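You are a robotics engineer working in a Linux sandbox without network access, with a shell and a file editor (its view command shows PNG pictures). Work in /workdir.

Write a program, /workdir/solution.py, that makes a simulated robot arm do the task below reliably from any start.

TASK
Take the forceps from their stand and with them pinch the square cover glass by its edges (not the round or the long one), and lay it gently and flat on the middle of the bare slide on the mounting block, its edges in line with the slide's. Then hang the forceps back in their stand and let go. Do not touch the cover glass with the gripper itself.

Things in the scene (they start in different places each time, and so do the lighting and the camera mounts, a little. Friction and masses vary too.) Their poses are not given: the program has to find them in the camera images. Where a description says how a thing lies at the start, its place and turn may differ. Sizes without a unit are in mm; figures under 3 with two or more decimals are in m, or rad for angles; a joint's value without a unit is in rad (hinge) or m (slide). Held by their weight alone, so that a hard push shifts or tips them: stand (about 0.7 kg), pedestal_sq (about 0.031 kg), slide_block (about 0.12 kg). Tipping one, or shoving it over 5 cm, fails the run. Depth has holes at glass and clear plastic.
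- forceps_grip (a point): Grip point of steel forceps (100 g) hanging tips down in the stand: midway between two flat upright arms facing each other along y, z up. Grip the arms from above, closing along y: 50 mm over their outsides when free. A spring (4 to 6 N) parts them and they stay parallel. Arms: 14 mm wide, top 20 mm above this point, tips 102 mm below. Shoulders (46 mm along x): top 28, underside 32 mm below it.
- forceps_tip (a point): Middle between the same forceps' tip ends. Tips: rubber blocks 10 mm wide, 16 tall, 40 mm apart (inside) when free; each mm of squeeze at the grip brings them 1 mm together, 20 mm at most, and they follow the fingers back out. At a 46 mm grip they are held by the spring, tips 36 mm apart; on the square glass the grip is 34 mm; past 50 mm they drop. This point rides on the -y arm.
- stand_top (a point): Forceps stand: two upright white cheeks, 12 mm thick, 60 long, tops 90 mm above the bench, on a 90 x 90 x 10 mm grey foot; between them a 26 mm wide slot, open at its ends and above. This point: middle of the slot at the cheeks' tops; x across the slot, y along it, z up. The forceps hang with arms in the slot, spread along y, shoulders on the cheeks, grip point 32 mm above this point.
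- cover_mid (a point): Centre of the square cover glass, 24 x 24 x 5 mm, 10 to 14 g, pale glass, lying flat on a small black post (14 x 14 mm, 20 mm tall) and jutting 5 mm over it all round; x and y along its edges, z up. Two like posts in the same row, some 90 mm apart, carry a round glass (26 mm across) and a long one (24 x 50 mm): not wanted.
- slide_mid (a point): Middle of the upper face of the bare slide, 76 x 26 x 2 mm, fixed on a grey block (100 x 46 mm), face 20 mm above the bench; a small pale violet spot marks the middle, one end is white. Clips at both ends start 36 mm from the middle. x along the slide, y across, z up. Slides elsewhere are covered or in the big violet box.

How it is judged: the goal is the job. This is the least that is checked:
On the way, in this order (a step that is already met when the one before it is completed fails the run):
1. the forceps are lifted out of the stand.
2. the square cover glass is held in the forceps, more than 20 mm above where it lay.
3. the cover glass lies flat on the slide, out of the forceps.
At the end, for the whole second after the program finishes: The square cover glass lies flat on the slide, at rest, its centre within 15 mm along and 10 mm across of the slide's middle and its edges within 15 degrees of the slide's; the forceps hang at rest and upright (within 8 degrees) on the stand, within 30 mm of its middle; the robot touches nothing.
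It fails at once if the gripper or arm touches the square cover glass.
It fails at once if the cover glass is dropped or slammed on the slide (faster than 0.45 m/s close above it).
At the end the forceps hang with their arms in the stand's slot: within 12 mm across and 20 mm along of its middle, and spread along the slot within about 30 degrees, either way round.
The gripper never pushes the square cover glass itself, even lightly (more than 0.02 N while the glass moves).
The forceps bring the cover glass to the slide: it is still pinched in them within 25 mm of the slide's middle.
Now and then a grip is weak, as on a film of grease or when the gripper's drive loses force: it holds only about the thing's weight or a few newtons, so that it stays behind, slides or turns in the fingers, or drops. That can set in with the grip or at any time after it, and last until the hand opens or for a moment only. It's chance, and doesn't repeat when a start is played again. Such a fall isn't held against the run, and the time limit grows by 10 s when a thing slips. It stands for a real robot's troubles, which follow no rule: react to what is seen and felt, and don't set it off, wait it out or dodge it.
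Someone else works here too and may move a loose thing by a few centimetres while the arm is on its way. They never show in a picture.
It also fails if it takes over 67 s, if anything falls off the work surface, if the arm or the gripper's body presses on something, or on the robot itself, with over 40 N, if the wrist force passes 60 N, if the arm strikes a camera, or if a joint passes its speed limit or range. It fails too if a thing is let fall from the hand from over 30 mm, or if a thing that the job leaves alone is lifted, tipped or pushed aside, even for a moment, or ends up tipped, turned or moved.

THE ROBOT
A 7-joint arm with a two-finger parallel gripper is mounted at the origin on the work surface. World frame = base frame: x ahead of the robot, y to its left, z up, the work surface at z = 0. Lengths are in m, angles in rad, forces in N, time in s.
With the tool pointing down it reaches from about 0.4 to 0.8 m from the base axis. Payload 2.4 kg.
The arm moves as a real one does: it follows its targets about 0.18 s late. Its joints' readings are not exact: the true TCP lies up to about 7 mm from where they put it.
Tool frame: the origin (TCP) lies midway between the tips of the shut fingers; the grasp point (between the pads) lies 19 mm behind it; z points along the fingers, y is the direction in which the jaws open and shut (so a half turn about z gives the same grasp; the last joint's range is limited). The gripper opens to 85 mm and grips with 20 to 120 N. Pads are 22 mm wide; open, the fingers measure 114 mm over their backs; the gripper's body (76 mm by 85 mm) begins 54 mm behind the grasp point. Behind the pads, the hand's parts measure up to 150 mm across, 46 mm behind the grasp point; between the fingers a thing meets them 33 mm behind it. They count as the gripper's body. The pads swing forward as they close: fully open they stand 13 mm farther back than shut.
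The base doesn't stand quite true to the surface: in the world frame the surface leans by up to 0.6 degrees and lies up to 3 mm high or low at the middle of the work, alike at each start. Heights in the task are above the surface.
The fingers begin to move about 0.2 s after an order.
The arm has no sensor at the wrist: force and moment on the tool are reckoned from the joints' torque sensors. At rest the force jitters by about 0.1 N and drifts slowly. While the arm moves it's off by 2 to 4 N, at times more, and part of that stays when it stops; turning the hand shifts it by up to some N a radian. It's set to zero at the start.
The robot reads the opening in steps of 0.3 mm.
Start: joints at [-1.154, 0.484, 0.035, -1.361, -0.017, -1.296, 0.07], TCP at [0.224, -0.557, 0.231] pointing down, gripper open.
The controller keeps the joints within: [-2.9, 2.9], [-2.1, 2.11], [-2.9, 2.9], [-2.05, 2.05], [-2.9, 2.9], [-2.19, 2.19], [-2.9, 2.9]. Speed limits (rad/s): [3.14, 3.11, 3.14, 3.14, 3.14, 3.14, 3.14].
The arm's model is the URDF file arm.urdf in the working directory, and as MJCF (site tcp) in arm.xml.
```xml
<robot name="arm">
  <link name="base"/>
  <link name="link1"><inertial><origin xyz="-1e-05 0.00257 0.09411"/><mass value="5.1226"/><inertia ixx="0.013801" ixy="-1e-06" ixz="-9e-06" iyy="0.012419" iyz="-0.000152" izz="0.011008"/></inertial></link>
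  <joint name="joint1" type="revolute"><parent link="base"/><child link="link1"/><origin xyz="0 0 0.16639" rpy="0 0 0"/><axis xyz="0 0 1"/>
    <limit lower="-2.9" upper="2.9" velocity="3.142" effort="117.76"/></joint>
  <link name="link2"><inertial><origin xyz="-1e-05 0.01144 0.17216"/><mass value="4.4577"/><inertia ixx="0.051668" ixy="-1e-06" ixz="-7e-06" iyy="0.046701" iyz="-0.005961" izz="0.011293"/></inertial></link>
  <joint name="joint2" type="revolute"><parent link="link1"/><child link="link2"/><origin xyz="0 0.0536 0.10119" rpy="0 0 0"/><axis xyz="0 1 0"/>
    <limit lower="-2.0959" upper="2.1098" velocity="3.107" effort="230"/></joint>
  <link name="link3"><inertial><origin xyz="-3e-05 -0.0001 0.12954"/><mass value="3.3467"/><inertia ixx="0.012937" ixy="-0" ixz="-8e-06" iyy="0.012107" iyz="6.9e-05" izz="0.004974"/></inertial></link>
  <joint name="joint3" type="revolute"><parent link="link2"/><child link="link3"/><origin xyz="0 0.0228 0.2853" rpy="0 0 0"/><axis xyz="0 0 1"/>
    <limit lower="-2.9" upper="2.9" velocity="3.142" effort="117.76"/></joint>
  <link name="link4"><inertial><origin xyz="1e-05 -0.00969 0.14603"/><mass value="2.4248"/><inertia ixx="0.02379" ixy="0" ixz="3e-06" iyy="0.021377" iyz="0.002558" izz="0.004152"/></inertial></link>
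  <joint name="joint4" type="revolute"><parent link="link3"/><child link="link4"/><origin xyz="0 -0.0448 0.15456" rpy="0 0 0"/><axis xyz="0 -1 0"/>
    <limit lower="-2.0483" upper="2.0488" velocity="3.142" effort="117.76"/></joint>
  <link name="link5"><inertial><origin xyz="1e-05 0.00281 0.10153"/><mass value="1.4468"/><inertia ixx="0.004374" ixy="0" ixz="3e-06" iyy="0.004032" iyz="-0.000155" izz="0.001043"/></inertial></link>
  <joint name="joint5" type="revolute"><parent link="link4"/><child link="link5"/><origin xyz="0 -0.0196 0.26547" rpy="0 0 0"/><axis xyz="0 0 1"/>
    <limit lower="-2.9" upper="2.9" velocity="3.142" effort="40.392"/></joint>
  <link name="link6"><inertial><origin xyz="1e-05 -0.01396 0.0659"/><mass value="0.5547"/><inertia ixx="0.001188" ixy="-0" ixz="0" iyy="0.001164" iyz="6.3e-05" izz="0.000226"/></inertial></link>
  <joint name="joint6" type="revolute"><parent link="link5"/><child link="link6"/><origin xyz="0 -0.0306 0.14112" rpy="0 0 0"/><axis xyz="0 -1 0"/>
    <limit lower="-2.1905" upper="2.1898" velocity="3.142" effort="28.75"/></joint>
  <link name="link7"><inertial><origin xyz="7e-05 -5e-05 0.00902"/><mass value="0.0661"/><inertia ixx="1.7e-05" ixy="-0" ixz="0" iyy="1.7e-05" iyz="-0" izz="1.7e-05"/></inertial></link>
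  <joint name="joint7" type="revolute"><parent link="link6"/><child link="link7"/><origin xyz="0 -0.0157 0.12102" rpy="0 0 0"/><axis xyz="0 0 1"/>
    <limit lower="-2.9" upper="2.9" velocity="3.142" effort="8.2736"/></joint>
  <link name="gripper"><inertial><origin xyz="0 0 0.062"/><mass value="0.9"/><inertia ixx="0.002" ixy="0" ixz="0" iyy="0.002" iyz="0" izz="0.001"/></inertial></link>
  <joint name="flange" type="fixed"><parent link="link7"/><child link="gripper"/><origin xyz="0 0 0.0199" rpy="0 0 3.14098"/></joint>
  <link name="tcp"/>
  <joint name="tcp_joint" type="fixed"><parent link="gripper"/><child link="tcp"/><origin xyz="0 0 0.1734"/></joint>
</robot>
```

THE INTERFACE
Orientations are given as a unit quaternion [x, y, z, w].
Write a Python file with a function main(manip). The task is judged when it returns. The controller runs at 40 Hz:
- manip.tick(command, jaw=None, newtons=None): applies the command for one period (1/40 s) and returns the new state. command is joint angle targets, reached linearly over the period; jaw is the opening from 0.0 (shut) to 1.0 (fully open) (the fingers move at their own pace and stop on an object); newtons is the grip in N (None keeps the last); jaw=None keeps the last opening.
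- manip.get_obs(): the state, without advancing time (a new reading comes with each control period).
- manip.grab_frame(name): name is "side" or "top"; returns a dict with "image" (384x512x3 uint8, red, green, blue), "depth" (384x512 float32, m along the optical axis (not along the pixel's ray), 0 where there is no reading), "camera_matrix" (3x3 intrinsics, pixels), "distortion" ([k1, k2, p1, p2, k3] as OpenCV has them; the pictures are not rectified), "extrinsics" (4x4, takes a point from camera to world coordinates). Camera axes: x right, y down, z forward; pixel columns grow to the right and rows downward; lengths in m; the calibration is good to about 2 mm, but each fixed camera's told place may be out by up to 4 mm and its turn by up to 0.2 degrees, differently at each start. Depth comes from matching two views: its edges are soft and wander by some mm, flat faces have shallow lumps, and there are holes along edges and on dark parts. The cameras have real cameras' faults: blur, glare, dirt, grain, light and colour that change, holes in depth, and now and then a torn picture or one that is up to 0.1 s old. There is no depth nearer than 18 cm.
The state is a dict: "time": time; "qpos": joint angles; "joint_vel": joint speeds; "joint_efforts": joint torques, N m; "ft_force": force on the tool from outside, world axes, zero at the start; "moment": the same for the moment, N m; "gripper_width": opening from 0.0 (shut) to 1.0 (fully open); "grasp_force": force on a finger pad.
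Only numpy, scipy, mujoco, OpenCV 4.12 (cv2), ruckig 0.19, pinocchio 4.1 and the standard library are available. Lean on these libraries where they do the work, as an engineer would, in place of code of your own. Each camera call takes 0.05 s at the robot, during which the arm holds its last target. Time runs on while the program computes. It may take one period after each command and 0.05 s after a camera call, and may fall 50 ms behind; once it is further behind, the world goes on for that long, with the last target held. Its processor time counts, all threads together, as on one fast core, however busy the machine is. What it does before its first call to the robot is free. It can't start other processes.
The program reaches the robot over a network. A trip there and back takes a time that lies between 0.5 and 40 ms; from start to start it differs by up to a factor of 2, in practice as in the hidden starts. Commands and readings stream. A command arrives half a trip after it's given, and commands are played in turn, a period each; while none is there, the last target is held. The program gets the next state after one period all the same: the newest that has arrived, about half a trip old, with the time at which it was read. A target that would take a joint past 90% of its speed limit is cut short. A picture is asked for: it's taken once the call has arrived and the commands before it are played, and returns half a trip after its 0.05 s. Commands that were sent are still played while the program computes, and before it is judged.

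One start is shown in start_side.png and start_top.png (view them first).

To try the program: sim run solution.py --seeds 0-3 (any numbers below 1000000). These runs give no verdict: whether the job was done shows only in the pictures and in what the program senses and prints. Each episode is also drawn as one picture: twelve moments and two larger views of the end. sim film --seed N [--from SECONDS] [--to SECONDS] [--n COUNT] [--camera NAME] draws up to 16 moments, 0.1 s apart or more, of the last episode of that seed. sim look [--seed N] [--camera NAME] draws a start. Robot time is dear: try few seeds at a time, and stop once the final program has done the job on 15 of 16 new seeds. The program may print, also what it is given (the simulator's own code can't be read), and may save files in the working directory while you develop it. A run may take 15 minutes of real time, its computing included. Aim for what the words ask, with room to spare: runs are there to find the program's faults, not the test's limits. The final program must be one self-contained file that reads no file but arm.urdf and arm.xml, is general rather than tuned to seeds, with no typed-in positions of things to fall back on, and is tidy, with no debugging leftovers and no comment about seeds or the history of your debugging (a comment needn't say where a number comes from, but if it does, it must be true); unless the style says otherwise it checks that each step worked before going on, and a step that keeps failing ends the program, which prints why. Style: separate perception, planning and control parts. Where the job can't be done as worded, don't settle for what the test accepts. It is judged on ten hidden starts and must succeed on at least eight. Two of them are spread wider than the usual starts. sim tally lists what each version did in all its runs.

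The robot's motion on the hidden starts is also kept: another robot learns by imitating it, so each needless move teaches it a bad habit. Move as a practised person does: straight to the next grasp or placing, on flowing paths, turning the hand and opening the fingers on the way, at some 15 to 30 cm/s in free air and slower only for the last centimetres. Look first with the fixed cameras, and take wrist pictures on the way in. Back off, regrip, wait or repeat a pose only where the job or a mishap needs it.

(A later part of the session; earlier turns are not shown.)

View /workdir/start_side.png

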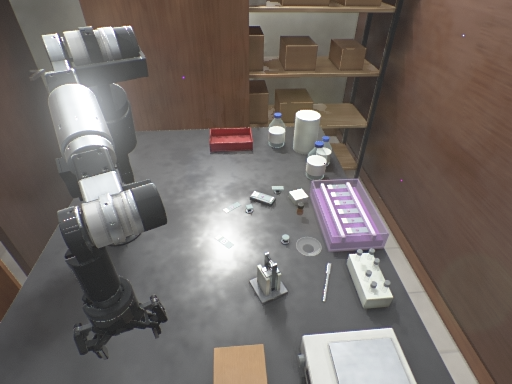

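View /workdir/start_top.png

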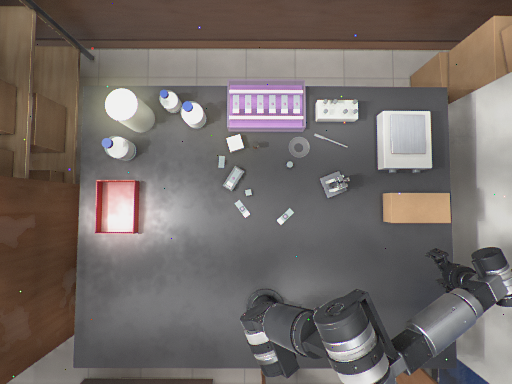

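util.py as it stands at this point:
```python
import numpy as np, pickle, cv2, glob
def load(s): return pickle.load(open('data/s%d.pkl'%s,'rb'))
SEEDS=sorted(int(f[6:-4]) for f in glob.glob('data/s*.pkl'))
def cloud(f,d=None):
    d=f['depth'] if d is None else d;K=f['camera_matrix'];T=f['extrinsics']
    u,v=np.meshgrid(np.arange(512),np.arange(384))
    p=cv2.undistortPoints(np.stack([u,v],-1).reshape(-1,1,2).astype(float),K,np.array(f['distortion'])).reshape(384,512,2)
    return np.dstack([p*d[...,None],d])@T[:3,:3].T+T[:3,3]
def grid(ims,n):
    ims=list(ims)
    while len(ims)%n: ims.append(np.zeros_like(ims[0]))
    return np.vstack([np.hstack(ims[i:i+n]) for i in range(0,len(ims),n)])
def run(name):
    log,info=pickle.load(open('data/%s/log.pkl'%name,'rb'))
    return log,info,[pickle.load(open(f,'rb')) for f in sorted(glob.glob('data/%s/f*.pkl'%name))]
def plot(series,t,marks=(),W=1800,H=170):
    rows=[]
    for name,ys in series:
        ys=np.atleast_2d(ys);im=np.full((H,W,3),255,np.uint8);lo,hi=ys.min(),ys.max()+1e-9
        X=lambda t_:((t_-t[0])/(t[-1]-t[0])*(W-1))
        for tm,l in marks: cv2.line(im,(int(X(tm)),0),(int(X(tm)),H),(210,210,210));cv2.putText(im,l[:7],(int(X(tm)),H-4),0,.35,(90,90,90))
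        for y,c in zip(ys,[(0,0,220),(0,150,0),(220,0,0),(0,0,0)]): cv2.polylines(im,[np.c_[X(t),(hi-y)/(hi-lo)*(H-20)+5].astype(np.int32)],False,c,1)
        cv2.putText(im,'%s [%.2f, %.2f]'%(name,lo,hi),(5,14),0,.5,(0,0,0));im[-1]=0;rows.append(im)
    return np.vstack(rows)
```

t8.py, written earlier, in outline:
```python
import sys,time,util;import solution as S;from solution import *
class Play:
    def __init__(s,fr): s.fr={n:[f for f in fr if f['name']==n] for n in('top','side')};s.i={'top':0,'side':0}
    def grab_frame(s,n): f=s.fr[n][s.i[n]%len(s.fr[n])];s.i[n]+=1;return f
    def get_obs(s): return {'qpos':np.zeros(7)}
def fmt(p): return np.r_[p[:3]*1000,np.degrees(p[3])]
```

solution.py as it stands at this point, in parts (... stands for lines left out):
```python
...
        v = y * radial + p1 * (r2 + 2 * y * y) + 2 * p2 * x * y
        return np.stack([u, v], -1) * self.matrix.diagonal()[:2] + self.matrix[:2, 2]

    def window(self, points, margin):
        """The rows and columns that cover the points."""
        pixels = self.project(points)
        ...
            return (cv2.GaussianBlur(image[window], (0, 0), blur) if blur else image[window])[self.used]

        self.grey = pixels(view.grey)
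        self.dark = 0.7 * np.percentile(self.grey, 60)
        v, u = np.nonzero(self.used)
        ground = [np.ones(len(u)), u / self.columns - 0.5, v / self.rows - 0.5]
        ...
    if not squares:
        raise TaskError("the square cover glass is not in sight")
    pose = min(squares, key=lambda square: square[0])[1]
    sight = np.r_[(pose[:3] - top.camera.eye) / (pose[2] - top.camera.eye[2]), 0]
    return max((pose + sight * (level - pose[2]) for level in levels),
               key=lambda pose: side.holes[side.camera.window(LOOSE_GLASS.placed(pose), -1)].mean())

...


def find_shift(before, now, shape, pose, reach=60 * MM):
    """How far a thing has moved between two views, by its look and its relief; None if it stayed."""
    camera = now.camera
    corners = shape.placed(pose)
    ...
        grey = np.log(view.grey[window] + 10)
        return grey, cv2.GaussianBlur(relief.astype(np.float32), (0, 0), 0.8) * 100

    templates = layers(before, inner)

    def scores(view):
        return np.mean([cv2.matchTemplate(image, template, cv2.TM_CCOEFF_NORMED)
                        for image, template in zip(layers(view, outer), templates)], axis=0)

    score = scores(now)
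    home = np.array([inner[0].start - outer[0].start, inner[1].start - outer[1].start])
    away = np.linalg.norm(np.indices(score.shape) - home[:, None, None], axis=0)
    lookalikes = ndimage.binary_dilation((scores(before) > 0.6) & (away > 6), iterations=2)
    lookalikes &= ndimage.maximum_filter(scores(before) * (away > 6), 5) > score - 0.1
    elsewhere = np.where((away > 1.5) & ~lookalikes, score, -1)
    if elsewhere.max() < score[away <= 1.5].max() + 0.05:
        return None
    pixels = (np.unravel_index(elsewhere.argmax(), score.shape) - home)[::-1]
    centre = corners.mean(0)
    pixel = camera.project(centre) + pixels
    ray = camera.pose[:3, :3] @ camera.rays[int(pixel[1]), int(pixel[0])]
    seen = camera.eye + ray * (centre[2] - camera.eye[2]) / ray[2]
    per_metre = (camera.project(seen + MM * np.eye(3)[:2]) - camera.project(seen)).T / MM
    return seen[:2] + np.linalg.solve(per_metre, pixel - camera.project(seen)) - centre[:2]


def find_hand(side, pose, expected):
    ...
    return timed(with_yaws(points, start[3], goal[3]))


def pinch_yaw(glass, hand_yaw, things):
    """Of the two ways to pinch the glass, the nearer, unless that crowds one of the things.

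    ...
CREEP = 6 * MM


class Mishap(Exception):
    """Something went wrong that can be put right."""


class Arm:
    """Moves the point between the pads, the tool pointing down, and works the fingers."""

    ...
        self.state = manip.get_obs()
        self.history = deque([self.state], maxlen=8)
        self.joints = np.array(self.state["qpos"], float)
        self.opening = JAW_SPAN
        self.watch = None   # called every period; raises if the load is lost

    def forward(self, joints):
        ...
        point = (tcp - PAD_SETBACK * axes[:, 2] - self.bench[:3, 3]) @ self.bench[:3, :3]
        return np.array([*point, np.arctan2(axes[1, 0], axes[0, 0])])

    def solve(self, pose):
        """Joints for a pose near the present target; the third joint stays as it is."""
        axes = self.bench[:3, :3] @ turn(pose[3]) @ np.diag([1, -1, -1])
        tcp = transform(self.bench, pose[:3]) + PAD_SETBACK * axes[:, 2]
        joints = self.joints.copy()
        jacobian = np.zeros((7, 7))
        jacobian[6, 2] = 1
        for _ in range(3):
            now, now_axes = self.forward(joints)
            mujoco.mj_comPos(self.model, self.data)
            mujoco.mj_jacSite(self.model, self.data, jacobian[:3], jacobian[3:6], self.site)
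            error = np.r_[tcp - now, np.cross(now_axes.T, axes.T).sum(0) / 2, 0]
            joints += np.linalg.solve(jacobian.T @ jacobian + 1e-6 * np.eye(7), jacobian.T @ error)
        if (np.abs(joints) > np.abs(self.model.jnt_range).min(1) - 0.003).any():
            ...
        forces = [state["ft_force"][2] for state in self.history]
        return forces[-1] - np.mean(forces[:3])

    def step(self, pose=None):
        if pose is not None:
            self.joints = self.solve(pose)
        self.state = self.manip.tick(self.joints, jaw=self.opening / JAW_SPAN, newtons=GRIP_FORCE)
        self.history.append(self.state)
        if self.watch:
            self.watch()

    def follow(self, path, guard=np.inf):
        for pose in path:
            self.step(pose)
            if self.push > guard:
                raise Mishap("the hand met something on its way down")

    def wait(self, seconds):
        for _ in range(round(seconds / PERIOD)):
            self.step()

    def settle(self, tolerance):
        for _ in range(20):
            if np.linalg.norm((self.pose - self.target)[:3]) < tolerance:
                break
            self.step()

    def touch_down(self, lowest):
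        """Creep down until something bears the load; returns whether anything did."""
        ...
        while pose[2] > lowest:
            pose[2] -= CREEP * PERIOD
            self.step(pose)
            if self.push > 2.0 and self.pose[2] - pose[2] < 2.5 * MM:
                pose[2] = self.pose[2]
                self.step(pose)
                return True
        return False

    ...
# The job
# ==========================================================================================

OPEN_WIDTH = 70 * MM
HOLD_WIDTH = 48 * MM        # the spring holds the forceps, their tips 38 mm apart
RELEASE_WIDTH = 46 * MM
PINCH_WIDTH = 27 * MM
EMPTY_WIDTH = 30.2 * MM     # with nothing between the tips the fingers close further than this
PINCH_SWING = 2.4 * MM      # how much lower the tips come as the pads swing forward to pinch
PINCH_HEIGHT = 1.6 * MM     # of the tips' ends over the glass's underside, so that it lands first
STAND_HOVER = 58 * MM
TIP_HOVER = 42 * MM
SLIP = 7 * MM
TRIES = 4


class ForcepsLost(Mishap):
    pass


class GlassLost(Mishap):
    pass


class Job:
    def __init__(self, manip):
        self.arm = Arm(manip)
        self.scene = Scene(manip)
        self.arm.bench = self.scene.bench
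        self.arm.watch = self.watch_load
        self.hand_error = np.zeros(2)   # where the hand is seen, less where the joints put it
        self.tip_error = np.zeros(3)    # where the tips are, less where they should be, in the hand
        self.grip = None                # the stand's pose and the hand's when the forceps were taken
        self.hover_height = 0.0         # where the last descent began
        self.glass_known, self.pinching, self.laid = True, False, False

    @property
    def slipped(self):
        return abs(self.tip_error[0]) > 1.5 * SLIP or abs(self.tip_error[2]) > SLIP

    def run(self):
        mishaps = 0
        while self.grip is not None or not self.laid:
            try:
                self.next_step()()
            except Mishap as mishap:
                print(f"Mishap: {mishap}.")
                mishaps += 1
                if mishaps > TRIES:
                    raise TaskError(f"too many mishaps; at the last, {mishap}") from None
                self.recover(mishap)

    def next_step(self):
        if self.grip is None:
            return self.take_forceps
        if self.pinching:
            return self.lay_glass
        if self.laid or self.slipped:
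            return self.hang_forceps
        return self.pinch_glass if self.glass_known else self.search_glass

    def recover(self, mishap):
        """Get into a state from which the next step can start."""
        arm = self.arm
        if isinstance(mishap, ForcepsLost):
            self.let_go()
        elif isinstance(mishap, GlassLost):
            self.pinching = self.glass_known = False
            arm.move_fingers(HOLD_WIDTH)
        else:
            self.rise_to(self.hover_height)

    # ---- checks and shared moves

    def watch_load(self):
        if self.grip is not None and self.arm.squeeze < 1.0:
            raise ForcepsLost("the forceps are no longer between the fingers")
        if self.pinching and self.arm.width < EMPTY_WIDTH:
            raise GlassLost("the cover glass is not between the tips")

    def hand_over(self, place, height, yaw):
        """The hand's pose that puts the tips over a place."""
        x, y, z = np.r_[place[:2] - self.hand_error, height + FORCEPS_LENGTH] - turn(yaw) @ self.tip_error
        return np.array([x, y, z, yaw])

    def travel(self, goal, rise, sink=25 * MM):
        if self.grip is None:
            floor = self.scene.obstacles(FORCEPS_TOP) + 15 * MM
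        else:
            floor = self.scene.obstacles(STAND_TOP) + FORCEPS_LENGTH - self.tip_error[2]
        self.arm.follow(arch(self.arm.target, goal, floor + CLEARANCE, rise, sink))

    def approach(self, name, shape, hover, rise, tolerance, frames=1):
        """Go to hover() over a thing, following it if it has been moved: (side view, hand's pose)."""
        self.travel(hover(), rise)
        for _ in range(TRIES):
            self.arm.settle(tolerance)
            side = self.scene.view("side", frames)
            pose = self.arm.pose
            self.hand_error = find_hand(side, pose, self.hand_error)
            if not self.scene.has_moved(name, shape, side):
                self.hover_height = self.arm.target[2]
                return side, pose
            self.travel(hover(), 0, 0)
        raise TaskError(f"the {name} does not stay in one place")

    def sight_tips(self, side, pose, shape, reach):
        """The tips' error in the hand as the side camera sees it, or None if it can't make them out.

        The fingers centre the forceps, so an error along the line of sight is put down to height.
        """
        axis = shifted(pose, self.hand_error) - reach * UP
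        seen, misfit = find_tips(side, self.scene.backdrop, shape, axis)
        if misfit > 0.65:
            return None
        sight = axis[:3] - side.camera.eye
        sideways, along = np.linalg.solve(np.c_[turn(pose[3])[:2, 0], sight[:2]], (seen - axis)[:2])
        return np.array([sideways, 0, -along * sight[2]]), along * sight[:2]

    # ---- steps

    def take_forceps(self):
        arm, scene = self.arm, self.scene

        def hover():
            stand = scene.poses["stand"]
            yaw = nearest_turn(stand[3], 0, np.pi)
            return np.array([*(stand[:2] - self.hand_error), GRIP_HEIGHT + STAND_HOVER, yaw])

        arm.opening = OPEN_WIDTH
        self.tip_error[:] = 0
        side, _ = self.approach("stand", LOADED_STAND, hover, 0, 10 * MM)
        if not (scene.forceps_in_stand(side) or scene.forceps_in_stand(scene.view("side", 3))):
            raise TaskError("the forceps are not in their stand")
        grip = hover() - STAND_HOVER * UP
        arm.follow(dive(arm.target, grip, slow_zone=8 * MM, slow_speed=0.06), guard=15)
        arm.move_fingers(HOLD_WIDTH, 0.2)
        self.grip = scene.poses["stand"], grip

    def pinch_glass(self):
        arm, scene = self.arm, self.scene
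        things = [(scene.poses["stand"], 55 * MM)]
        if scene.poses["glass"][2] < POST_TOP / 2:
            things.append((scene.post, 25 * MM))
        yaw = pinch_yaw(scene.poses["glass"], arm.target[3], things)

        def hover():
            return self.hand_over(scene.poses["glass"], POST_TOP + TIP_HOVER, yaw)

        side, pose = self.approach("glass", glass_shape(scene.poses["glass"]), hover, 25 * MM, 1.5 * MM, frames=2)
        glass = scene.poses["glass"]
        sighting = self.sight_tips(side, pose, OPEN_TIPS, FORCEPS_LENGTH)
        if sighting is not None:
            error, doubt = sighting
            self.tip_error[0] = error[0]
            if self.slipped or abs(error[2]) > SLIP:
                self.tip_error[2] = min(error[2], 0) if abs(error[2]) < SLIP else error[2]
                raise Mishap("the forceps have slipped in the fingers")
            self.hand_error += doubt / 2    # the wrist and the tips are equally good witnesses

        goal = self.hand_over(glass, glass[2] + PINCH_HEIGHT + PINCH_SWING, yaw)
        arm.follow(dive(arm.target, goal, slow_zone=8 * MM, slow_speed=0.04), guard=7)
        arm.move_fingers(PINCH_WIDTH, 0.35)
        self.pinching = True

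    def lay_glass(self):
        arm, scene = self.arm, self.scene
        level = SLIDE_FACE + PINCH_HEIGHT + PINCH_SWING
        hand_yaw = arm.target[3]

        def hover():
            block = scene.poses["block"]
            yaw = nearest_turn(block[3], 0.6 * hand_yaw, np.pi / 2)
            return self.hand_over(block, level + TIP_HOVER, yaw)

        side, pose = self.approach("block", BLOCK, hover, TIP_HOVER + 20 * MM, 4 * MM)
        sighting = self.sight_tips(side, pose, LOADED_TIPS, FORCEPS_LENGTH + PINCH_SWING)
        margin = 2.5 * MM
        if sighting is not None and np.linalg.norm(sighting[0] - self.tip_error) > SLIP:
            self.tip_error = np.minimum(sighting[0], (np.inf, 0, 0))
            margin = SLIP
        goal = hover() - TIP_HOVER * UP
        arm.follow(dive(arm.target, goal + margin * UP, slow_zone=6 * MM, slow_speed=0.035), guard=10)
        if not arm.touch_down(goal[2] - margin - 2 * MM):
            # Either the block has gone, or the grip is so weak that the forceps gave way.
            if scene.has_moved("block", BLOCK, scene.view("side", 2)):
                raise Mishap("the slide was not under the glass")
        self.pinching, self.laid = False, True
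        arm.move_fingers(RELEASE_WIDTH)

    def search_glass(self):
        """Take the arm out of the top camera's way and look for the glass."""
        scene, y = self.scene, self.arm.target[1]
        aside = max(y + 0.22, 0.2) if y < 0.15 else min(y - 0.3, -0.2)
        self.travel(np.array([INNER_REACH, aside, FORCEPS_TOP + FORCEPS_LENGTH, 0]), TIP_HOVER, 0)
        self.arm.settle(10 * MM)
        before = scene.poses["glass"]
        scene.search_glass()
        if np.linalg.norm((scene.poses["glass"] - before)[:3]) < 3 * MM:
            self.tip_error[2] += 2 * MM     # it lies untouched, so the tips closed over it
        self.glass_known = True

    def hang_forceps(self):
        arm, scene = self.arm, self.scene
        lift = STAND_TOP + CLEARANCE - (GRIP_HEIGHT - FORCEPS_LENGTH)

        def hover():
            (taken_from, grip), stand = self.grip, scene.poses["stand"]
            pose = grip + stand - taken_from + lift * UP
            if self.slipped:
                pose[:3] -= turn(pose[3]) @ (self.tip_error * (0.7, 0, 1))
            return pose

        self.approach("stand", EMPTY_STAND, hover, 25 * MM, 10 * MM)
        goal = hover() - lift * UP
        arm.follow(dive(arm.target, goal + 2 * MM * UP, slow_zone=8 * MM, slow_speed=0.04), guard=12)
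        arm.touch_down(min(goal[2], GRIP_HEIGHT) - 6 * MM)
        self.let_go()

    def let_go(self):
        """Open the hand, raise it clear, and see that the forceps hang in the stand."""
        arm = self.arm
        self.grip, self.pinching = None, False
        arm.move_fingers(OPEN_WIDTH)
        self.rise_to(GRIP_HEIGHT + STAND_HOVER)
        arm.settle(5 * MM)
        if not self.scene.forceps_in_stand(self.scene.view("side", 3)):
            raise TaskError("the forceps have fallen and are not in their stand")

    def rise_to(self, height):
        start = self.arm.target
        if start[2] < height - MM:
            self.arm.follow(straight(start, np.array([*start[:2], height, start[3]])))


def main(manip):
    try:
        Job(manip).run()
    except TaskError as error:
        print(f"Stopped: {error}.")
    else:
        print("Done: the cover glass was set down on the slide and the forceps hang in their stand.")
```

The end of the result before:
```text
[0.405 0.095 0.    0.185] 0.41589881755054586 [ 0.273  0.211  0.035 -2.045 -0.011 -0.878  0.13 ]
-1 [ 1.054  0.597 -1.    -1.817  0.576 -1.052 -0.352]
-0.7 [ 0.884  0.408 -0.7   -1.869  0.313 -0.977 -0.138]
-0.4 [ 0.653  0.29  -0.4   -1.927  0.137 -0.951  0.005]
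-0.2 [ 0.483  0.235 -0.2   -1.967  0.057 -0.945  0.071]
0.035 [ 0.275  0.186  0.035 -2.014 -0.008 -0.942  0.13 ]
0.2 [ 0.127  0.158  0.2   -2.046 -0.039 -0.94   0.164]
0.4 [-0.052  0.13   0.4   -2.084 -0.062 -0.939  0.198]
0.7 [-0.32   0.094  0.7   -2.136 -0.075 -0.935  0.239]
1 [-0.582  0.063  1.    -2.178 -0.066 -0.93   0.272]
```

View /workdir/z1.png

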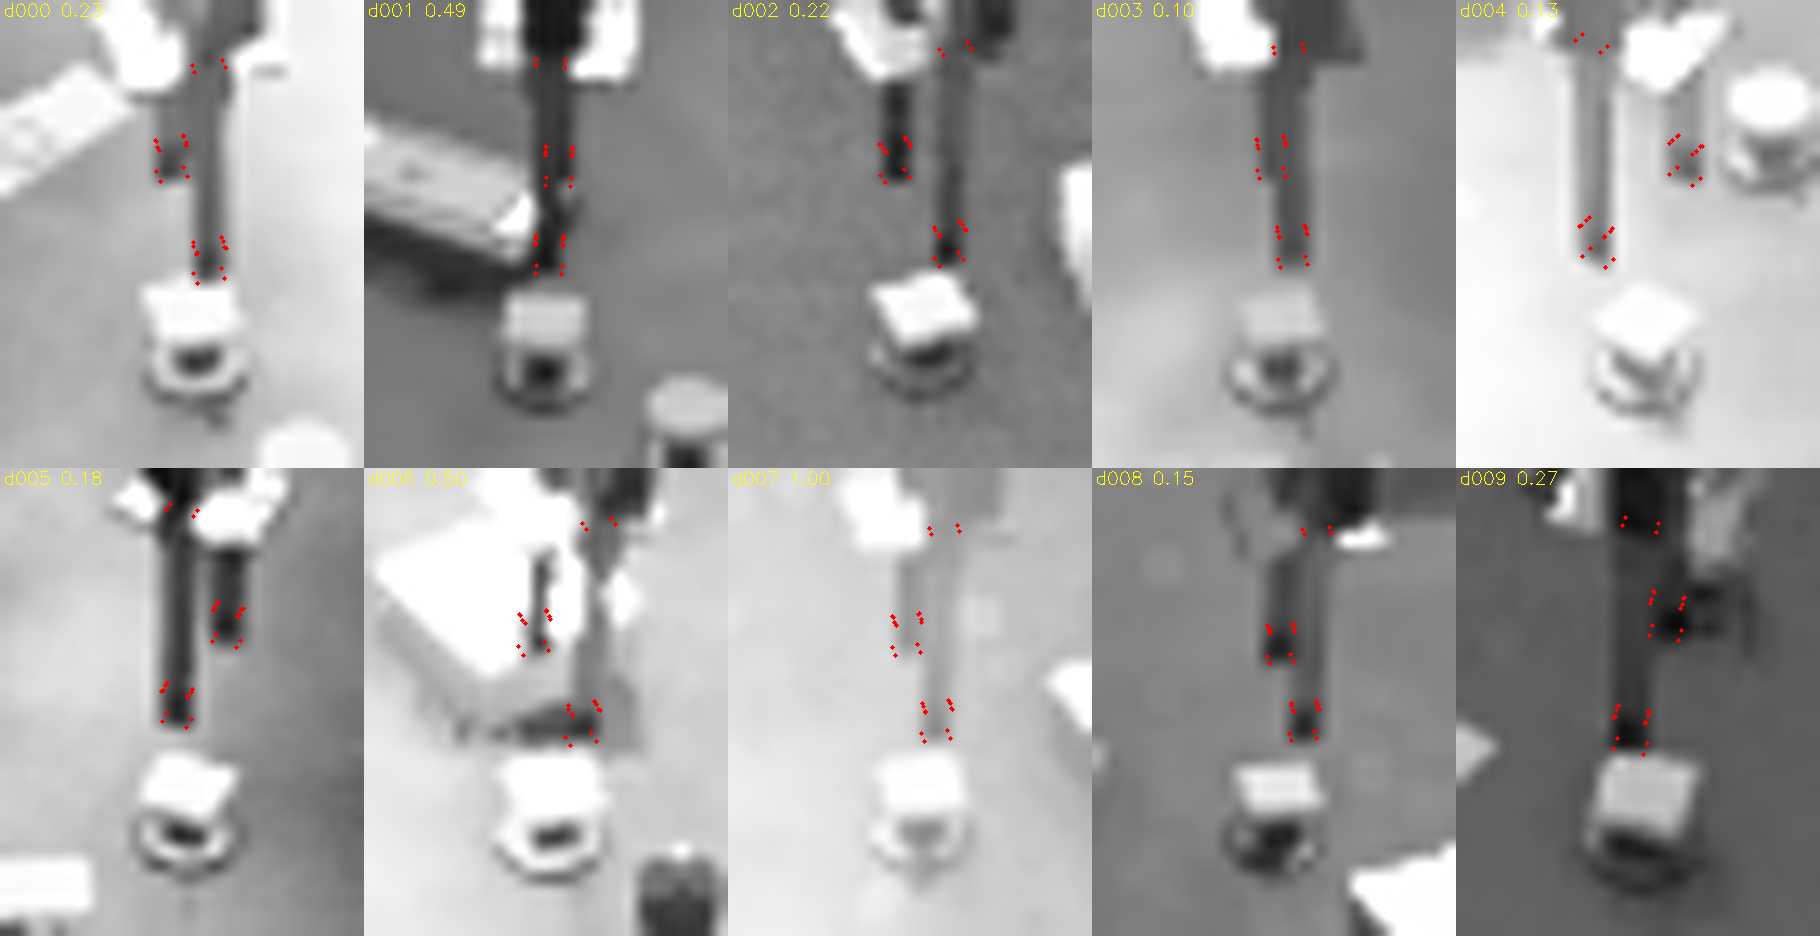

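```bash
cd /workdir; python3 - <<'E'
s=open('solution.py').read()
def rep(a,b):
    global s
    assert s.count(a)==1,a
    s=s.replace(a,b)
rep("self.dark = 0.7 * np.percentile(self.grey, 60)","self.dark = np.percentile(self.grey, (2, 60)).mean()")
rep('''    templates = layers(before, inner)

''','''    if np.mean(now.points(inner)[..., 2] > top + 15 * MM) > 0.25:
        return None
    templates = layers(before, inner)

''')
rep('''    """How far a thing has moved between two views, by its look and its relief; None if it stayed."""''','''    """How far a thing has moved between two views, by its look and its relief.

    None if it has stayed, or if the hand hides it.
    """''')
rep('''    score = scores(now)
''','''    score, old_score = scores(now), scores(before)
''')
rep('''    lookalikes = ndimage.binary_dilation((scores(before) > 0.6) & (away > 6), iterations=2)
    lookalikes &= ndimage.maximum_filter(scores(before) * (away > 6), 5) > score - 0.1
''','''    lookalikes = ndimage.maximum_filter(old_score * (away > 6), 5) > score - 0.1
''')
rep('''    pixels = (np.unravel_index(elsewhere.argmax(), score.shape) - home)[::-1]
    centre = corners.mean(0)
    pixel = camera.project(centre) + pixels
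    ray = camera.pose[:3, :3] @ camera.rays[int(pixel[1]), int(pixel[0])]
    seen = camera.eye + ray * (centre[2] - camera.eye[2]) / ray[2]
    per_metre = (camera.project(seen + MM * np.eye(3)[:2]) - camera.project(seen)).T / MM
    return seen[:2] + np.linalg.solve(per_metre, pixel - camera.project(seen)) - centre[:2]
''','''    centre = corners.mean(0)
    pixel = camera.project(centre) + (np.unravel_index(elsewhere.argmax(), score.shape) - home)[::-1]
    return (camera.point_at(pixel, centre[2]) - centre)[:2]
''')
rep('''    def window(self, points, margin):''','''    def point_at(self, pixel, height):
        """The point of the given height that a pixel shows."""
        ray = cv2.undistortPoints(pixel.reshape(1, 1, 2), self.matrix, self.distortion).ravel()
        ray = self.pose[:3, :3] @ (*ray, 1)
        return self.eye + ray * (height - self.eye[2]) / ray[2]

    def window(self, points, margin):''')
rep('''    sight = np.r_[(pose[:3] - top.camera.eye) / (pose[2] - top.camera.eye[2]), 0]
    return max((pose + sight * (level - pose[2]) for level in levels),''','''    pixel = top.camera.project(pose[:3])
    return max((np.r_[top.camera.point_at(pixel, level), pose[3]] for level in levels),''')
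# elbow swing
rep('''def pinch_yaw(''','''def elbow_swing(pose):
    """Near the base the elbow can't fold far enough unless it swings out sideways (joint 3)."""
    return -np.clip(24 * (INNER_REACH - np.hypot(*pose[:2])), 0, 1.3)


def pinch_yaw(''')
rep('''        self.opening = JAW_SPAN
''','''        self.upright, self.swing_rate = self.joints[2], 0.0
        self.opening = JAW_SPAN
''')
rep('''    def step(self, pose=None):
        if pose is not None:
            self.joints = self.solve(pose)
''','''    def step(self, pose=None, goal=None):
        """One control period: go to a pose on the way to a goal, or hold still."""
        if pose is not None:
            swing = min(elbow_swing(pose), 0 if goal is None else elbow_swing(goal))
            wanted = np.clip(5 * (self.upright + swing - self.joints[2]), -0.8, 0.8)
            self.swing_rate += np.clip(wanted - self.swing_rate, -0.1, 0.1)
            self.joints[2] += self.swing_rate * PERIOD
            self.joints = self.solve(pose)
''')
rep('''        joints = self.joints.copy()
        jacobian''','''        joints = self.joints.copy()
        jacobian''')
rep('''            self.joints[2] += self.swing_rate * PERIOD
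            self.joints = self.solve(pose)''','''            self.joints = self.solve(pose, self.joints[2] + self.swing_rate * PERIOD)''')
rep('''    def solve(self, pose):
        """Joints for a pose near the present target; the third joint stays as it is."""''','''    def solve(self, pose, third):
        """Joints for a pose near the present target, with the third joint's angle given."""''')
rep("np.cross(now_axes.T, axes.T).sum(0) / 2, 0]","np.cross(now_axes.T, axes.T).sum(0) / 2, third - joints[2]]")
a=s.index("    def follow(self");b=s.index("    def wait(self")
s=s[:a]+'''    def follow(self, path, guard=np.inf):
        """Run along a path; stops and returns False if the hand meets more force than guard."""
        for pose in path:
            self.step(pose, path[-1])
            if self.push > guard:
                self.stay()
                return False
        return True

    def stay(self):
        """Draw the target, which runs ahead, back to the hand's height."""
        pose = self.target
        pose[2] = self.pose[2]
        self.step(pose)

'''+s[b:]
rep('''                pose[2] = self.pose[2]
                self.step(pose)
                return True''','''                self.stay()
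                return True''')
rep("self.push > 2.0 and self.pose[2] - pose[2] < 2.5 * MM","self.push > 1.5 and self.pose[2] - pose[2] < 2 * MM")
rep('''class Mishap(Exception):
    """Something went wrong that can be put right."""


''','')
s=s[:s.index("OPEN_WIDTH = 70")]+'''OPEN_WIDTH = 70 * MM
HOLD_WIDTH = 48 * MM        # the spring holds the forceps, their tips 38 mm apart
RELEASE_WIDTH = 46 * MM
PINCH_WIDTH = 27 * MM       # ordered; the glass stops the fingers between the next two
EMPTY_WIDTH = 29.8 * MM
SLACK_WIDTH = 36 * MM
PINCH_SWING = 2.4 * MM      # how much lower the tips come as the pads swing forward to pinch
PINCH_HEIGHT = 1.6 * MM     # of the tips' ends over the glass's underside, so that it lands first
STAND_HOVER = 58 * MM
TIP_HOVER = 42 * MM
SLIP = 7 * MM
TRIES = 4


class Mishap(Exception):
    """Something went wrong that may be put right."""


class ForcepsLost(Mishap):
    pass


class GlassLost(Mishap):
    pass


class Job:
    def __init__(self, manip):
        self.arm = Arm(manip)
        self.scene = Scene(manip)
        self.arm.bench = self.scene.bench
        self.arm.watch = self.watch_load
        self.hand_error = np.zeros(2)   # where the hand is seen, less where the joints put it
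        self.tip_error = np.zeros(3)    # where the tips are, less where they should be, in the hand
        self.grip = None                # the stand's pose and the hand's when the forceps were taken
        self.hover_height = 0.0         # where the last descent began
        self.regrip = self.glass_missing = self.pinching = self.laid = False

    def run(self):
        mishaps = 0
        while self.grip is not None or not self.laid:
            try:
                self.next_step()()
            except Mishap as mishap:
                print(f"Mishap: {mishap}.")
                mishaps += 1
                if mishaps > TRIES:
                    raise TaskError(f"too many mishaps; at the last, {mishap}") from None
                self.recover(mishap)

    def next_step(self):
        if self.grip is None:
            return self.take_forceps
        if self.pinching:
            return self.lay_glass
        if self.laid or self.regrip:
            return self.hang_forceps
        return self.search_glass if self.glass_missing else self.pinch_glass

    def recover(self, mishap):
        """Get into a state from which the next step can start."""
        if isinstance(mishap, ForcepsLost):
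            self.glass_missing |= self.pinching
            self.let_go()
        elif isinstance(mishap, GlassLost):
            self.regrip = self.arm.width > SLACK_WIDTH
            self.pinching, self.glass_missing = False, True
            self.arm.watch = None
            self.arm.move_fingers(HOLD_WIDTH)
            self.arm.watch = self.watch_load
        else:
            self.rise_to(self.hover_height)

    def watch_load(self):
        if self.grip is not None and self.arm.squeeze < 1.0:
            raise ForcepsLost("the forceps are no longer between the fingers")
        if self.pinching and not EMPTY_WIDTH < self.arm.width < SLACK_WIDTH:
            raise GlassLost("the cover glass is not pinched between the tips")

    # ---- the steps

    def take_forceps(self):
        arm, scene = self.arm, self.scene

        def hover():
            stand = scene.poses["stand"]
            yaw = nearest_turn(stand[3], 0, np.pi)
            return np.array([*(stand[:2] - self.hand_error), GRIP_HEIGHT + STAND_HOVER, yaw])

        arm.opening = OPEN_WIDTH
        side, _ = self.approach("stand", LOADED_STAND, hover, 0, 10 * MM)
        if not (scene.forceps_in_stand(side) or scene.forceps_in_stand(scene.view("side", 3))):
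            raise TaskError("the forceps are not in their stand")
        grip = hover() - STAND_HOVER * UP
        if not arm.follow(dive(arm.target, grip, slow_zone=8 * MM, slow_speed=0.06), guard=12):
            raise Mishap("the hand met something over the forceps")
        arm.move_fingers(HOLD_WIDTH, 0.2)
        self.grip, self.regrip = (scene.poses["stand"], grip), False
        self.tip_error[:] = 0

    def pinch_glass(self):
        arm, scene = self.arm, self.scene
        things = [(scene.poses["stand"], 55 * MM)]
        if scene.poses["glass"][2] < POST_TOP / 2:
            things.append((scene.post, 25 * MM))
        yaw = pinch_yaw(scene.poses["glass"], arm.target[3], things)

        def hover():
            return self.hand_over(scene.poses["glass"], POST_TOP + TIP_HOVER, yaw)

        shape = glass_shape(scene.poses["glass"])
        side, pose = self.approach("glass", shape, hover, 25 * MM, 1.5 * MM, frames=2)
        scene.has_moved("block", BLOCK, side)
        sighting = self.sight_tips(side, pose, OPEN_TIPS, FORCEPS_LENGTH)
        if sighting is not None:
            error, doubt = sighting
            if abs(error[0]) > 1.5 * SLIP or abs(error[2]) > SLIP:
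                self.tip_error, self.regrip = error, True
                raise Mishap("the forceps have slipped in the fingers")
            self.tip_error[0] = error[0]
            self.hand_error += doubt / 2    # the wrist and the tips are equally good witnesses

        glass = scene.poses["glass"]
        goal = self.hand_over(glass, glass[2] + PINCH_HEIGHT + PINCH_SWING, yaw)
        if not arm.follow(dive(arm.target, goal, slow_zone=8 * MM, slow_speed=0.04), guard=6):
            self.regrip = self.glass_missing = True
            raise Mishap("the tips met something beside the glass")
        arm.move_fingers(PINCH_WIDTH, 0.35)
        self.pinching = True

    def lay_glass(self):
        arm, scene = self.arm, self.scene
        hand_yaw = arm.target[3]

        def hover():
            block = scene.poses["block"]
            yaw = nearest_turn(block[3], 0.6 * hand_yaw, np.pi / 2)
            return self.hand_over(block, SLIDE_FACE + PINCH_HEIGHT + PINCH_SWING + TIP_HOVER, yaw)

        lift = SLIDE_FACE + TIP_HOVER + 20 * MM - min(arm.target[2] - FORCEPS_LENGTH, TIP_HOVER)
        side, pose = self.approach("block", BLOCK, hover, lift, 4 * MM)
        sighting = self.sight_tips(side, pose, LOADED_TIPS, FORCEPS_LENGTH + PINCH_SWING)
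        doubt = 2 * MM
        if sighting is not None and np.linalg.norm(sighting[0] - self.tip_error) > SLIP:
            self.tip_error, doubt = np.minimum(sighting[0], (np.inf, 0, 0)), SLIP
        self.set_down(hover() - TIP_HOVER * UP, doubt)
        if scene.has_moved("block", BLOCK, scene.view("side", 1)):
            raise Mishap("the slide is not under the glass")
        self.pinching, self.laid = False, True
        arm.move_fingers(RELEASE_WIDTH)

    def hang_forceps(self):
        lift = STAND_TOP + CLEARANCE - (GRIP_HEIGHT - FORCEPS_LENGTH)

        def hover():
            taken_from, grip = self.grip
            pose = grip + self.scene.poses["stand"] - taken_from + lift * UP
            if np.linalg.norm(self.tip_error) > SLIP:
                pose[:3] -= turn(pose[3]) @ (self.tip_error * (0.7, 0, 1))
            return pose

        self.approach("stand", EMPTY_STAND, hover, 25 * MM, 10 * MM)
        self.set_down(hover() - (lift - MM) * UP, max(1.5 * MM, min(abs(self.tip_error[2]), SLIP)))
        self.let_go()

    def let_go(self):
        """Open the hand, raise it clear, and see that the forceps hang in the stand."""
        self.grip, self.pinching = None, False
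        self.arm.move_fingers(OPEN_WIDTH)
        self.rise_to(GRIP_HEIGHT + STAND_HOVER)
        self.arm.settle(5 * MM)
        if not self.scene.forceps_in_stand(self.scene.view("side", 3)):
            raise TaskError("the forceps have fallen and are not in their stand")

    def search_glass(self):
        """Take the arm out of the top camera's way and look for the glass."""
        scene, y = self.scene, self.arm.target[1]
        aside = max(y + 0.22, 0.2) if y < 0.15 else min(y - 0.3, -0.2)
        self.travel(np.array([INNER_REACH, aside, FORCEPS_TOP + FORCEPS_LENGTH, 0]), TIP_HOVER, 0)
        self.arm.settle(10 * MM)
        try:
            scene.search_glass()
        except TaskError:
            self.hang_forceps()
            raise
        self.glass_missing = False

    # ---- moves and looks that the steps share

    def hand_over(self, place, height, yaw):
        """The hand's pose that puts the tips over a place."""
        point = np.r_[place[:2] - self.hand_error, height + FORCEPS_LENGTH] - turn(yaw) @ self.tip_error
        return np.r_[point, yaw]

    def travel(self, goal, rise, sink=25 * MM):
        if self.grip is None:
            floor = self.scene.obstacles(FORCEPS_TOP) + 15 * MM
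        else:
            floor = self.scene.obstacles(STAND_TOP) + FORCEPS_LENGTH - min(self.tip_error[2], 0)
        self.arm.follow(arch(self.arm.target, goal, floor + CLEARANCE, rise, sink))

    def rise_to(self, height):
        start = self.arm.target
        if start[2] < height - MM:
            self.arm.follow(straight(start, np.array([*start[:2], height, start[3]])))

    def approach(self, name, shape, hover, rise, tolerance, frames=1):
        """Go to hover() over a thing, following it if it has been moved: (side view, hand's pose)."""
        if distance(self.arm.target, hover()) > 8 * MM:
            self.travel(hover(), rise)
        else:
            self.arm.follow(straight(self.arm.target, hover()))
        for _ in range(TRIES):
            self.arm.settle(tolerance)
            side = self.scene.view("side", frames)
            pose = self.arm.pose
            self.hand_error = find_hand(side, pose, self.hand_error)
            if not self.scene.has_moved(name, shape, side):
                self.hover_height = self.arm.target[2]
                return side, pose
            self.travel(hover(), 0, 0)
        raise TaskError(f"the {name} does not stay in one place")

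    def set_down(self, goal, doubt):
        """Lower the load until it rests; the goal's height may be out by doubt.

        If no touch is felt, the grip is weak and the forceps have given way in it.
        """
        arm = self.arm
        if arm.follow(dive(arm.target, goal + doubt * UP, slow_zone=7 * MM, slow_speed=0.03), guard=7):
            arm.touch_down(goal[2] - doubt - 2 * MM)
        elif arm.pose[2] > goal[2] + doubt + 2 * SLIP:
            raise Mishap("the forceps met something on their way down")

    def sight_tips(self, side, pose, shape, reach):
        """The tips' error in the hand as the side camera sees it, or None if it can't make them out.

        The fingers centre the forceps, so an error along the line of sight is put down to height.
        The shift over the bench that would look the same is returned with it.
        """
        axis = shifted(pose, self.hand_error) - reach * UP
        seen, misfit = find_tips(side, self.scene.backdrop, shape, axis)
        if misfit > 0.6:
            return None
        sight = axis[:3] - side.camera.eye
        sideways, along = np.linalg.solve(np.c_[turn(pose[3])[:2, 0], sight[:2]], (seen - axis)[:2])
        return np.array([sideways, 0, -along * sight[2]]), along * sight[:2]


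def main(manip):
    try:
        Job(manip).run()
    except TaskError as error:
        print(f"Stopped: {error}.")
    else:
        print("Done: the cover glass was set down on the slide and the forceps hang in their stand.")
'''
rep('''        try:
            scene.search_glass()
        except TaskError:
            self.hang_forceps()
            raise
''','''        before = scene.poses["glass"]
        try:
            scene.search_glass()
        except TaskError:
            self.hang_forceps()
            raise
        if np.linalg.norm((scene.poses["glass"] - before)[:3]) < 3 * MM:
            self.tip_error[2] += 1.5 * MM   # it lies untouched, so the tips may have closed over it
''')
rep('''        scene, y = self.scene, self.arm.target[1]
''','''        scene = self.scene
        y = self.lost_at[1]
''')
rep('''        if isinstance(mishap, ForcepsLost):
            self.glass_missing |= self.pinching
            self.let_go()
        elif isinstance(mishap, GlassLost):
            self.regrip = self.arm.width > SLACK_WIDTH
            self.pinching, self.glass_missing = False, True
            self.arm.watch = None
            self.arm.move_fingers(HOLD_WIDTH)
            self.arm.watch = self.watch_load
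        else:''','''        if isinstance(mishap, ForcepsLost):
            self.let_go()
        elif isinstance(mishap, GlassLost):
            self.regrip = self.arm.width > SLACK_WIDTH
            self.pinching, self.lost_at = False, self.arm.pose
            self.arm.move_fingers(HOLD_WIDTH)
        else:''')
rep("        self.regrip = self.glass_missing = self.pinching = self.laid = False","        self.lost_at = None             # where the glass went missing\n        self.regrip = self.pinching = self.laid = False")
rep("return self.search_glass if self.glass_missing else self.pinch_glass","return self.pinch_glass if self.lost_at is None else self.search_glass")
rep("self.regrip = self.glass_missing = True","self.regrip, self.lost_at = True, glass")
rep("        self.glass_missing = False\n","        self.lost_at = None\n")
rep('''        mishaps = 0
        while self.grip is not None or not self.laid:
            try:
                self.next_step()()
            except Mishap as mishap:
                print(f"Mishap: {mishap}.")
                mishaps += 1
                if mishaps > TRIES:
                    raise TaskError(f"too many mishaps; at the last, {mishap}") from None
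                self.recover(mishap)
''','''        mishap = None
        for _ in range(TRIES + 1):
            try:
                if mishap is not None:
                    self.recover(mishap)
                while self.grip is not None or not self.laid:
                    self.next_step()()
                return
            except Mishap as error:
                mishap = error
                print(f"Mishap: {mishap}.")
        raise TaskError(f"too many mishaps; at the last, {mishap}")
''')
open('solution.py','w').write(s)
E
OPENBLAS_NUM_THREADS=1 python3 t8.py | grep -E "overglass|overslide|^r|True"
cat > t10.py <<'E'
import util,copy;from solution import *;from t8 import Play,fmt
np.set_printoptions(precision=1,suppress=True,linewidth=200)
rng=np.random.default_rng(0)
for name in ['d00%d'%i for i in range(10)]:
    log,info,fr=util.run(name);out=[name]
    sc0=Scene(Play([f for f in fr if f['tag']=='start']));c=sc0.cameras['side']
    F=[f for f in fr if f['tag']=='pinch_glass'][:2];v=View(c,F);arm=Arm(Play(fr));arm.bench=sc0.bench;p=arm.pose_at(F[-1]['obs']['qpos']);ax=shifted(p,find_hand(v,p,np.zeros(2)))-.102*UP
    q,m=find_tips(v,sc0.backdrop,OPEN_TIPS,ax);out+=[(q-ax)[:2]*1e3,round(m,2)]
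    for n,sh,tag in (('glass',GLASS_ON_POST,'pinch_glass'),('stand',LOADED_STAND,'take_forceps'),('stand',EMPTY_STAND,'hang_forceps')):
      F=[f for f in fr if f['tag']==tag][:1]
      if not F: continue
      for du in (-8,6):
        sc=copy.copy(sc0);sc.poses=dict(sc0.poses);sc.seen_in=dict(sc0.seen_in)
        f=copy.deepcopy(F[0]);r,k=c.window(sh.placed(sc.poses[n]),2)
        for key in('image','depth'):
            a=f[key];blk=a[r,k].copy();a[r,k]=a[r,k.start-2 if du>0 else k.stop+1][:,None];a[r,k.start+du:k.stop+du]=blk
        ctr=sh.placed(sc.poses[n]).mean(0);true=(c.point_at(c.project(ctr)+(du,0),ctr[2])-ctr)[:2]
        sc.manip=Play([f]);import io,contextlib
        with contextlib.redirect_stdout(io.StringIO()): mv=sc.has_moved(n,sh,sc.view('side',1))
        d=sc.poses[n]-sc0.poses[n];out+=['|',n[0],np.r_[(d[:2]-true)*1e3,np.degrees(d[3])] if mv else 'MISSED']
    print(*out)
E
OPENBLAS_NUM_THREADS=1 python3 t10.py
```

```text
r0
  overglass  [ 1.7 -4.3] False  0 0.138 [-3.8 -0.3] 0.19 | [ 0.1 -0.1] 0.18 | [ 0.  -0.1] 0.20 | [ 0. -0.] 0.18
  overslide  [ 2.6 -3. ] False  0 0.138 [-4.1 -1.2] 0.23 | [ 0.  -0.1] 0.23 | [-0.  -0.1] 0.23 | [-0.  -0.1] 0.23
r1
  overglass  [ 1.5 -1.3] False  0 0.102 [-0.5  3. ] 0.25 | [-0.  0.] 0.25 | [0.  0.1] 0.25 | [-0.  0.] 0.26
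  overslide  [ 2.  -0.1] False  0 0.102 [0.3 4.6] 0.19 | [-0.  0.] 0.20 | [0. 0.] 0.21 | [-0. -0.] 0.20
r6
  overglass  [1.6 1. ] False  0 0.097 [-3.3  1.5] 0.21 | [-0. -0.] 0.23 | [-0. -0.] 0.22 | [ 0. -0.] 0.21
  overslide  [-0.2 -2. ] False  0 0.124 [-4.8  0.5] 0.35 | [ 0. -0.] 0.35 | [0. 0.] 0.35 | [-0. -0.] 0.35
r11
  overglass  [-0.4 -2.2] False  0 0.065 [-2.1 -2.4] 0.16 | [-0.1 -0.1] 0.18 | [-0.3 -4.6] 0.50 | [ 0.  -0.1] 0.15
  overslide  [-1.6 -3.6] False  0 0.074 [-1.9  1.4] 0.44 | [ 0. -0.] 0.45 | [ 0.1 -0.1] 0.46 | [ 0. -0.] 0.44
r13
  overglass  [ 1.9 -1.2] False  0 0.061 [0.8 1.1] 0.56 | [-0.   0.3] 0.56 | [-0.2  0.2] 0.55 | [0.  0.2] 0.56
  overslide  [ 1.7 -1.7] True [498.  203.    0.  -34.8] 0 0.135 [1.9 6.6] 0.28 | [0.  0.1] 0.27 | [-0.   0.1] 0.28 | [-0. -0.] 0.28
r26
  overglass  [ 0.7 -1. ] False  0 0.088 [-5.9 -4.1] 0.27 | [ 0.  -0.7] 0.22 | [ 0. -0.] 0.25 | [ 0.1 -0.7] 0.23
  overslide  [-0.6 -2.3] False  0 0.066 [-3.2  0.9] 0.21 | [-0.  -0.6] 0.21 | [ 0.1 -0.6] 0.21 | [-0.1 -0.4] 0.19
d000 [-1.7 -2.8] 0.23 | g [0.2 0.8 0. ] | g [-0.3  0.9  0. ] | s [-2.2 -0.7 12.8] | s [-2.5 -0.   9.6] | s [1.1 1.  1.5] | s [0.1 1.5 0. ]
d001 [ 0.2 -0.4] 0.49 | g [0.8 0.3 0. ] | g [0.3 0.6 0. ] | s [1.  1.  0.3] | s [ 0.4  1.  -0.9] | s [0.7 1.  0.2] | s [-0.4  1.2 -0.9]
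d002 [-1.7 -1. ] 0.22 | g [-0.4  0.5  0. ] | g [-0.6  0.5  0. ] | s [-1.4  1.   8.3] | s [-1.6  2.1  5. ] | s [-1.2 -0.7 -0.6] | s [-2.3  0.3 -2.4]
d003 [-0.9 -0.9] 0.1 | g [ 0.3 -0.3  0. ] | g [ 0.1 -0.2  0. ] | s [ 0.3 -0.7  0.8] | s [-0.3 -0.8  0.3] | s [ 1.6 -0.6  0.5] | s [ 0.1 -0.5  0. ]
d004 [-1.4  4.2] 0.13 | g [1.  0.8 0. ] | g [0.7 0.7 0. ] | s [ 0.7 -3.6  3.3] | s [-0.1 -2.5  1.5] | s [ 2.   1.6 -0.1] | s [0.4 1.8 0.9]
d005 [1. 3.] 0.18 | g [0.2 1.2 0. ] | g [0.4 1.4 0. ] | s [ 0.5 -0.4  0.1] | s [ 0.  -0.1 -1.1]
d006 [-0.8 -1.6] 0.5 | g [-0.2  1.1  0. ] | g [-0.3  1.2  0. ] | s [ 0.5 -0.2  1.5] | s [ 0.4 -0.3  0.8] | s [ 1.8 -0.2 -0.2] | s [ 1.3  0.  -0.5]
d007 [-2.  -2.3] 0.17 | g [-0.4 -0.9  0. ] | g [-0.6 -0.8  0. ] | s [-0.1 -1.6  0.1] | s [-0.9 -1.3 -1.2] | s [ 0.6 -1.7  0. ] | s [-0.1 -1.2 -0.9]
d008 [-0.8 -2.1] 0.15 | g [-1.2 -0.2  0. ] | g [-1.5 -0.3  0. ] | s [ 2.1 -3.1 -6.9] | s [ 0.2 -3.  -6.5] | s [ 1.7 -0.3  0.2] | s [ 0.3 -0.2 -0.7]
d009 [1.  1.3] 0.27 | g [-0.1  0.3  0. ] | g [-0.5  0.3  0. ] | s [-1.  -3.3  0.9] | s [-1.2 -3.2 -0.7] | s [-0.7 -1.6  0.6] | s [-1.7 -2.1 -1.1]
```

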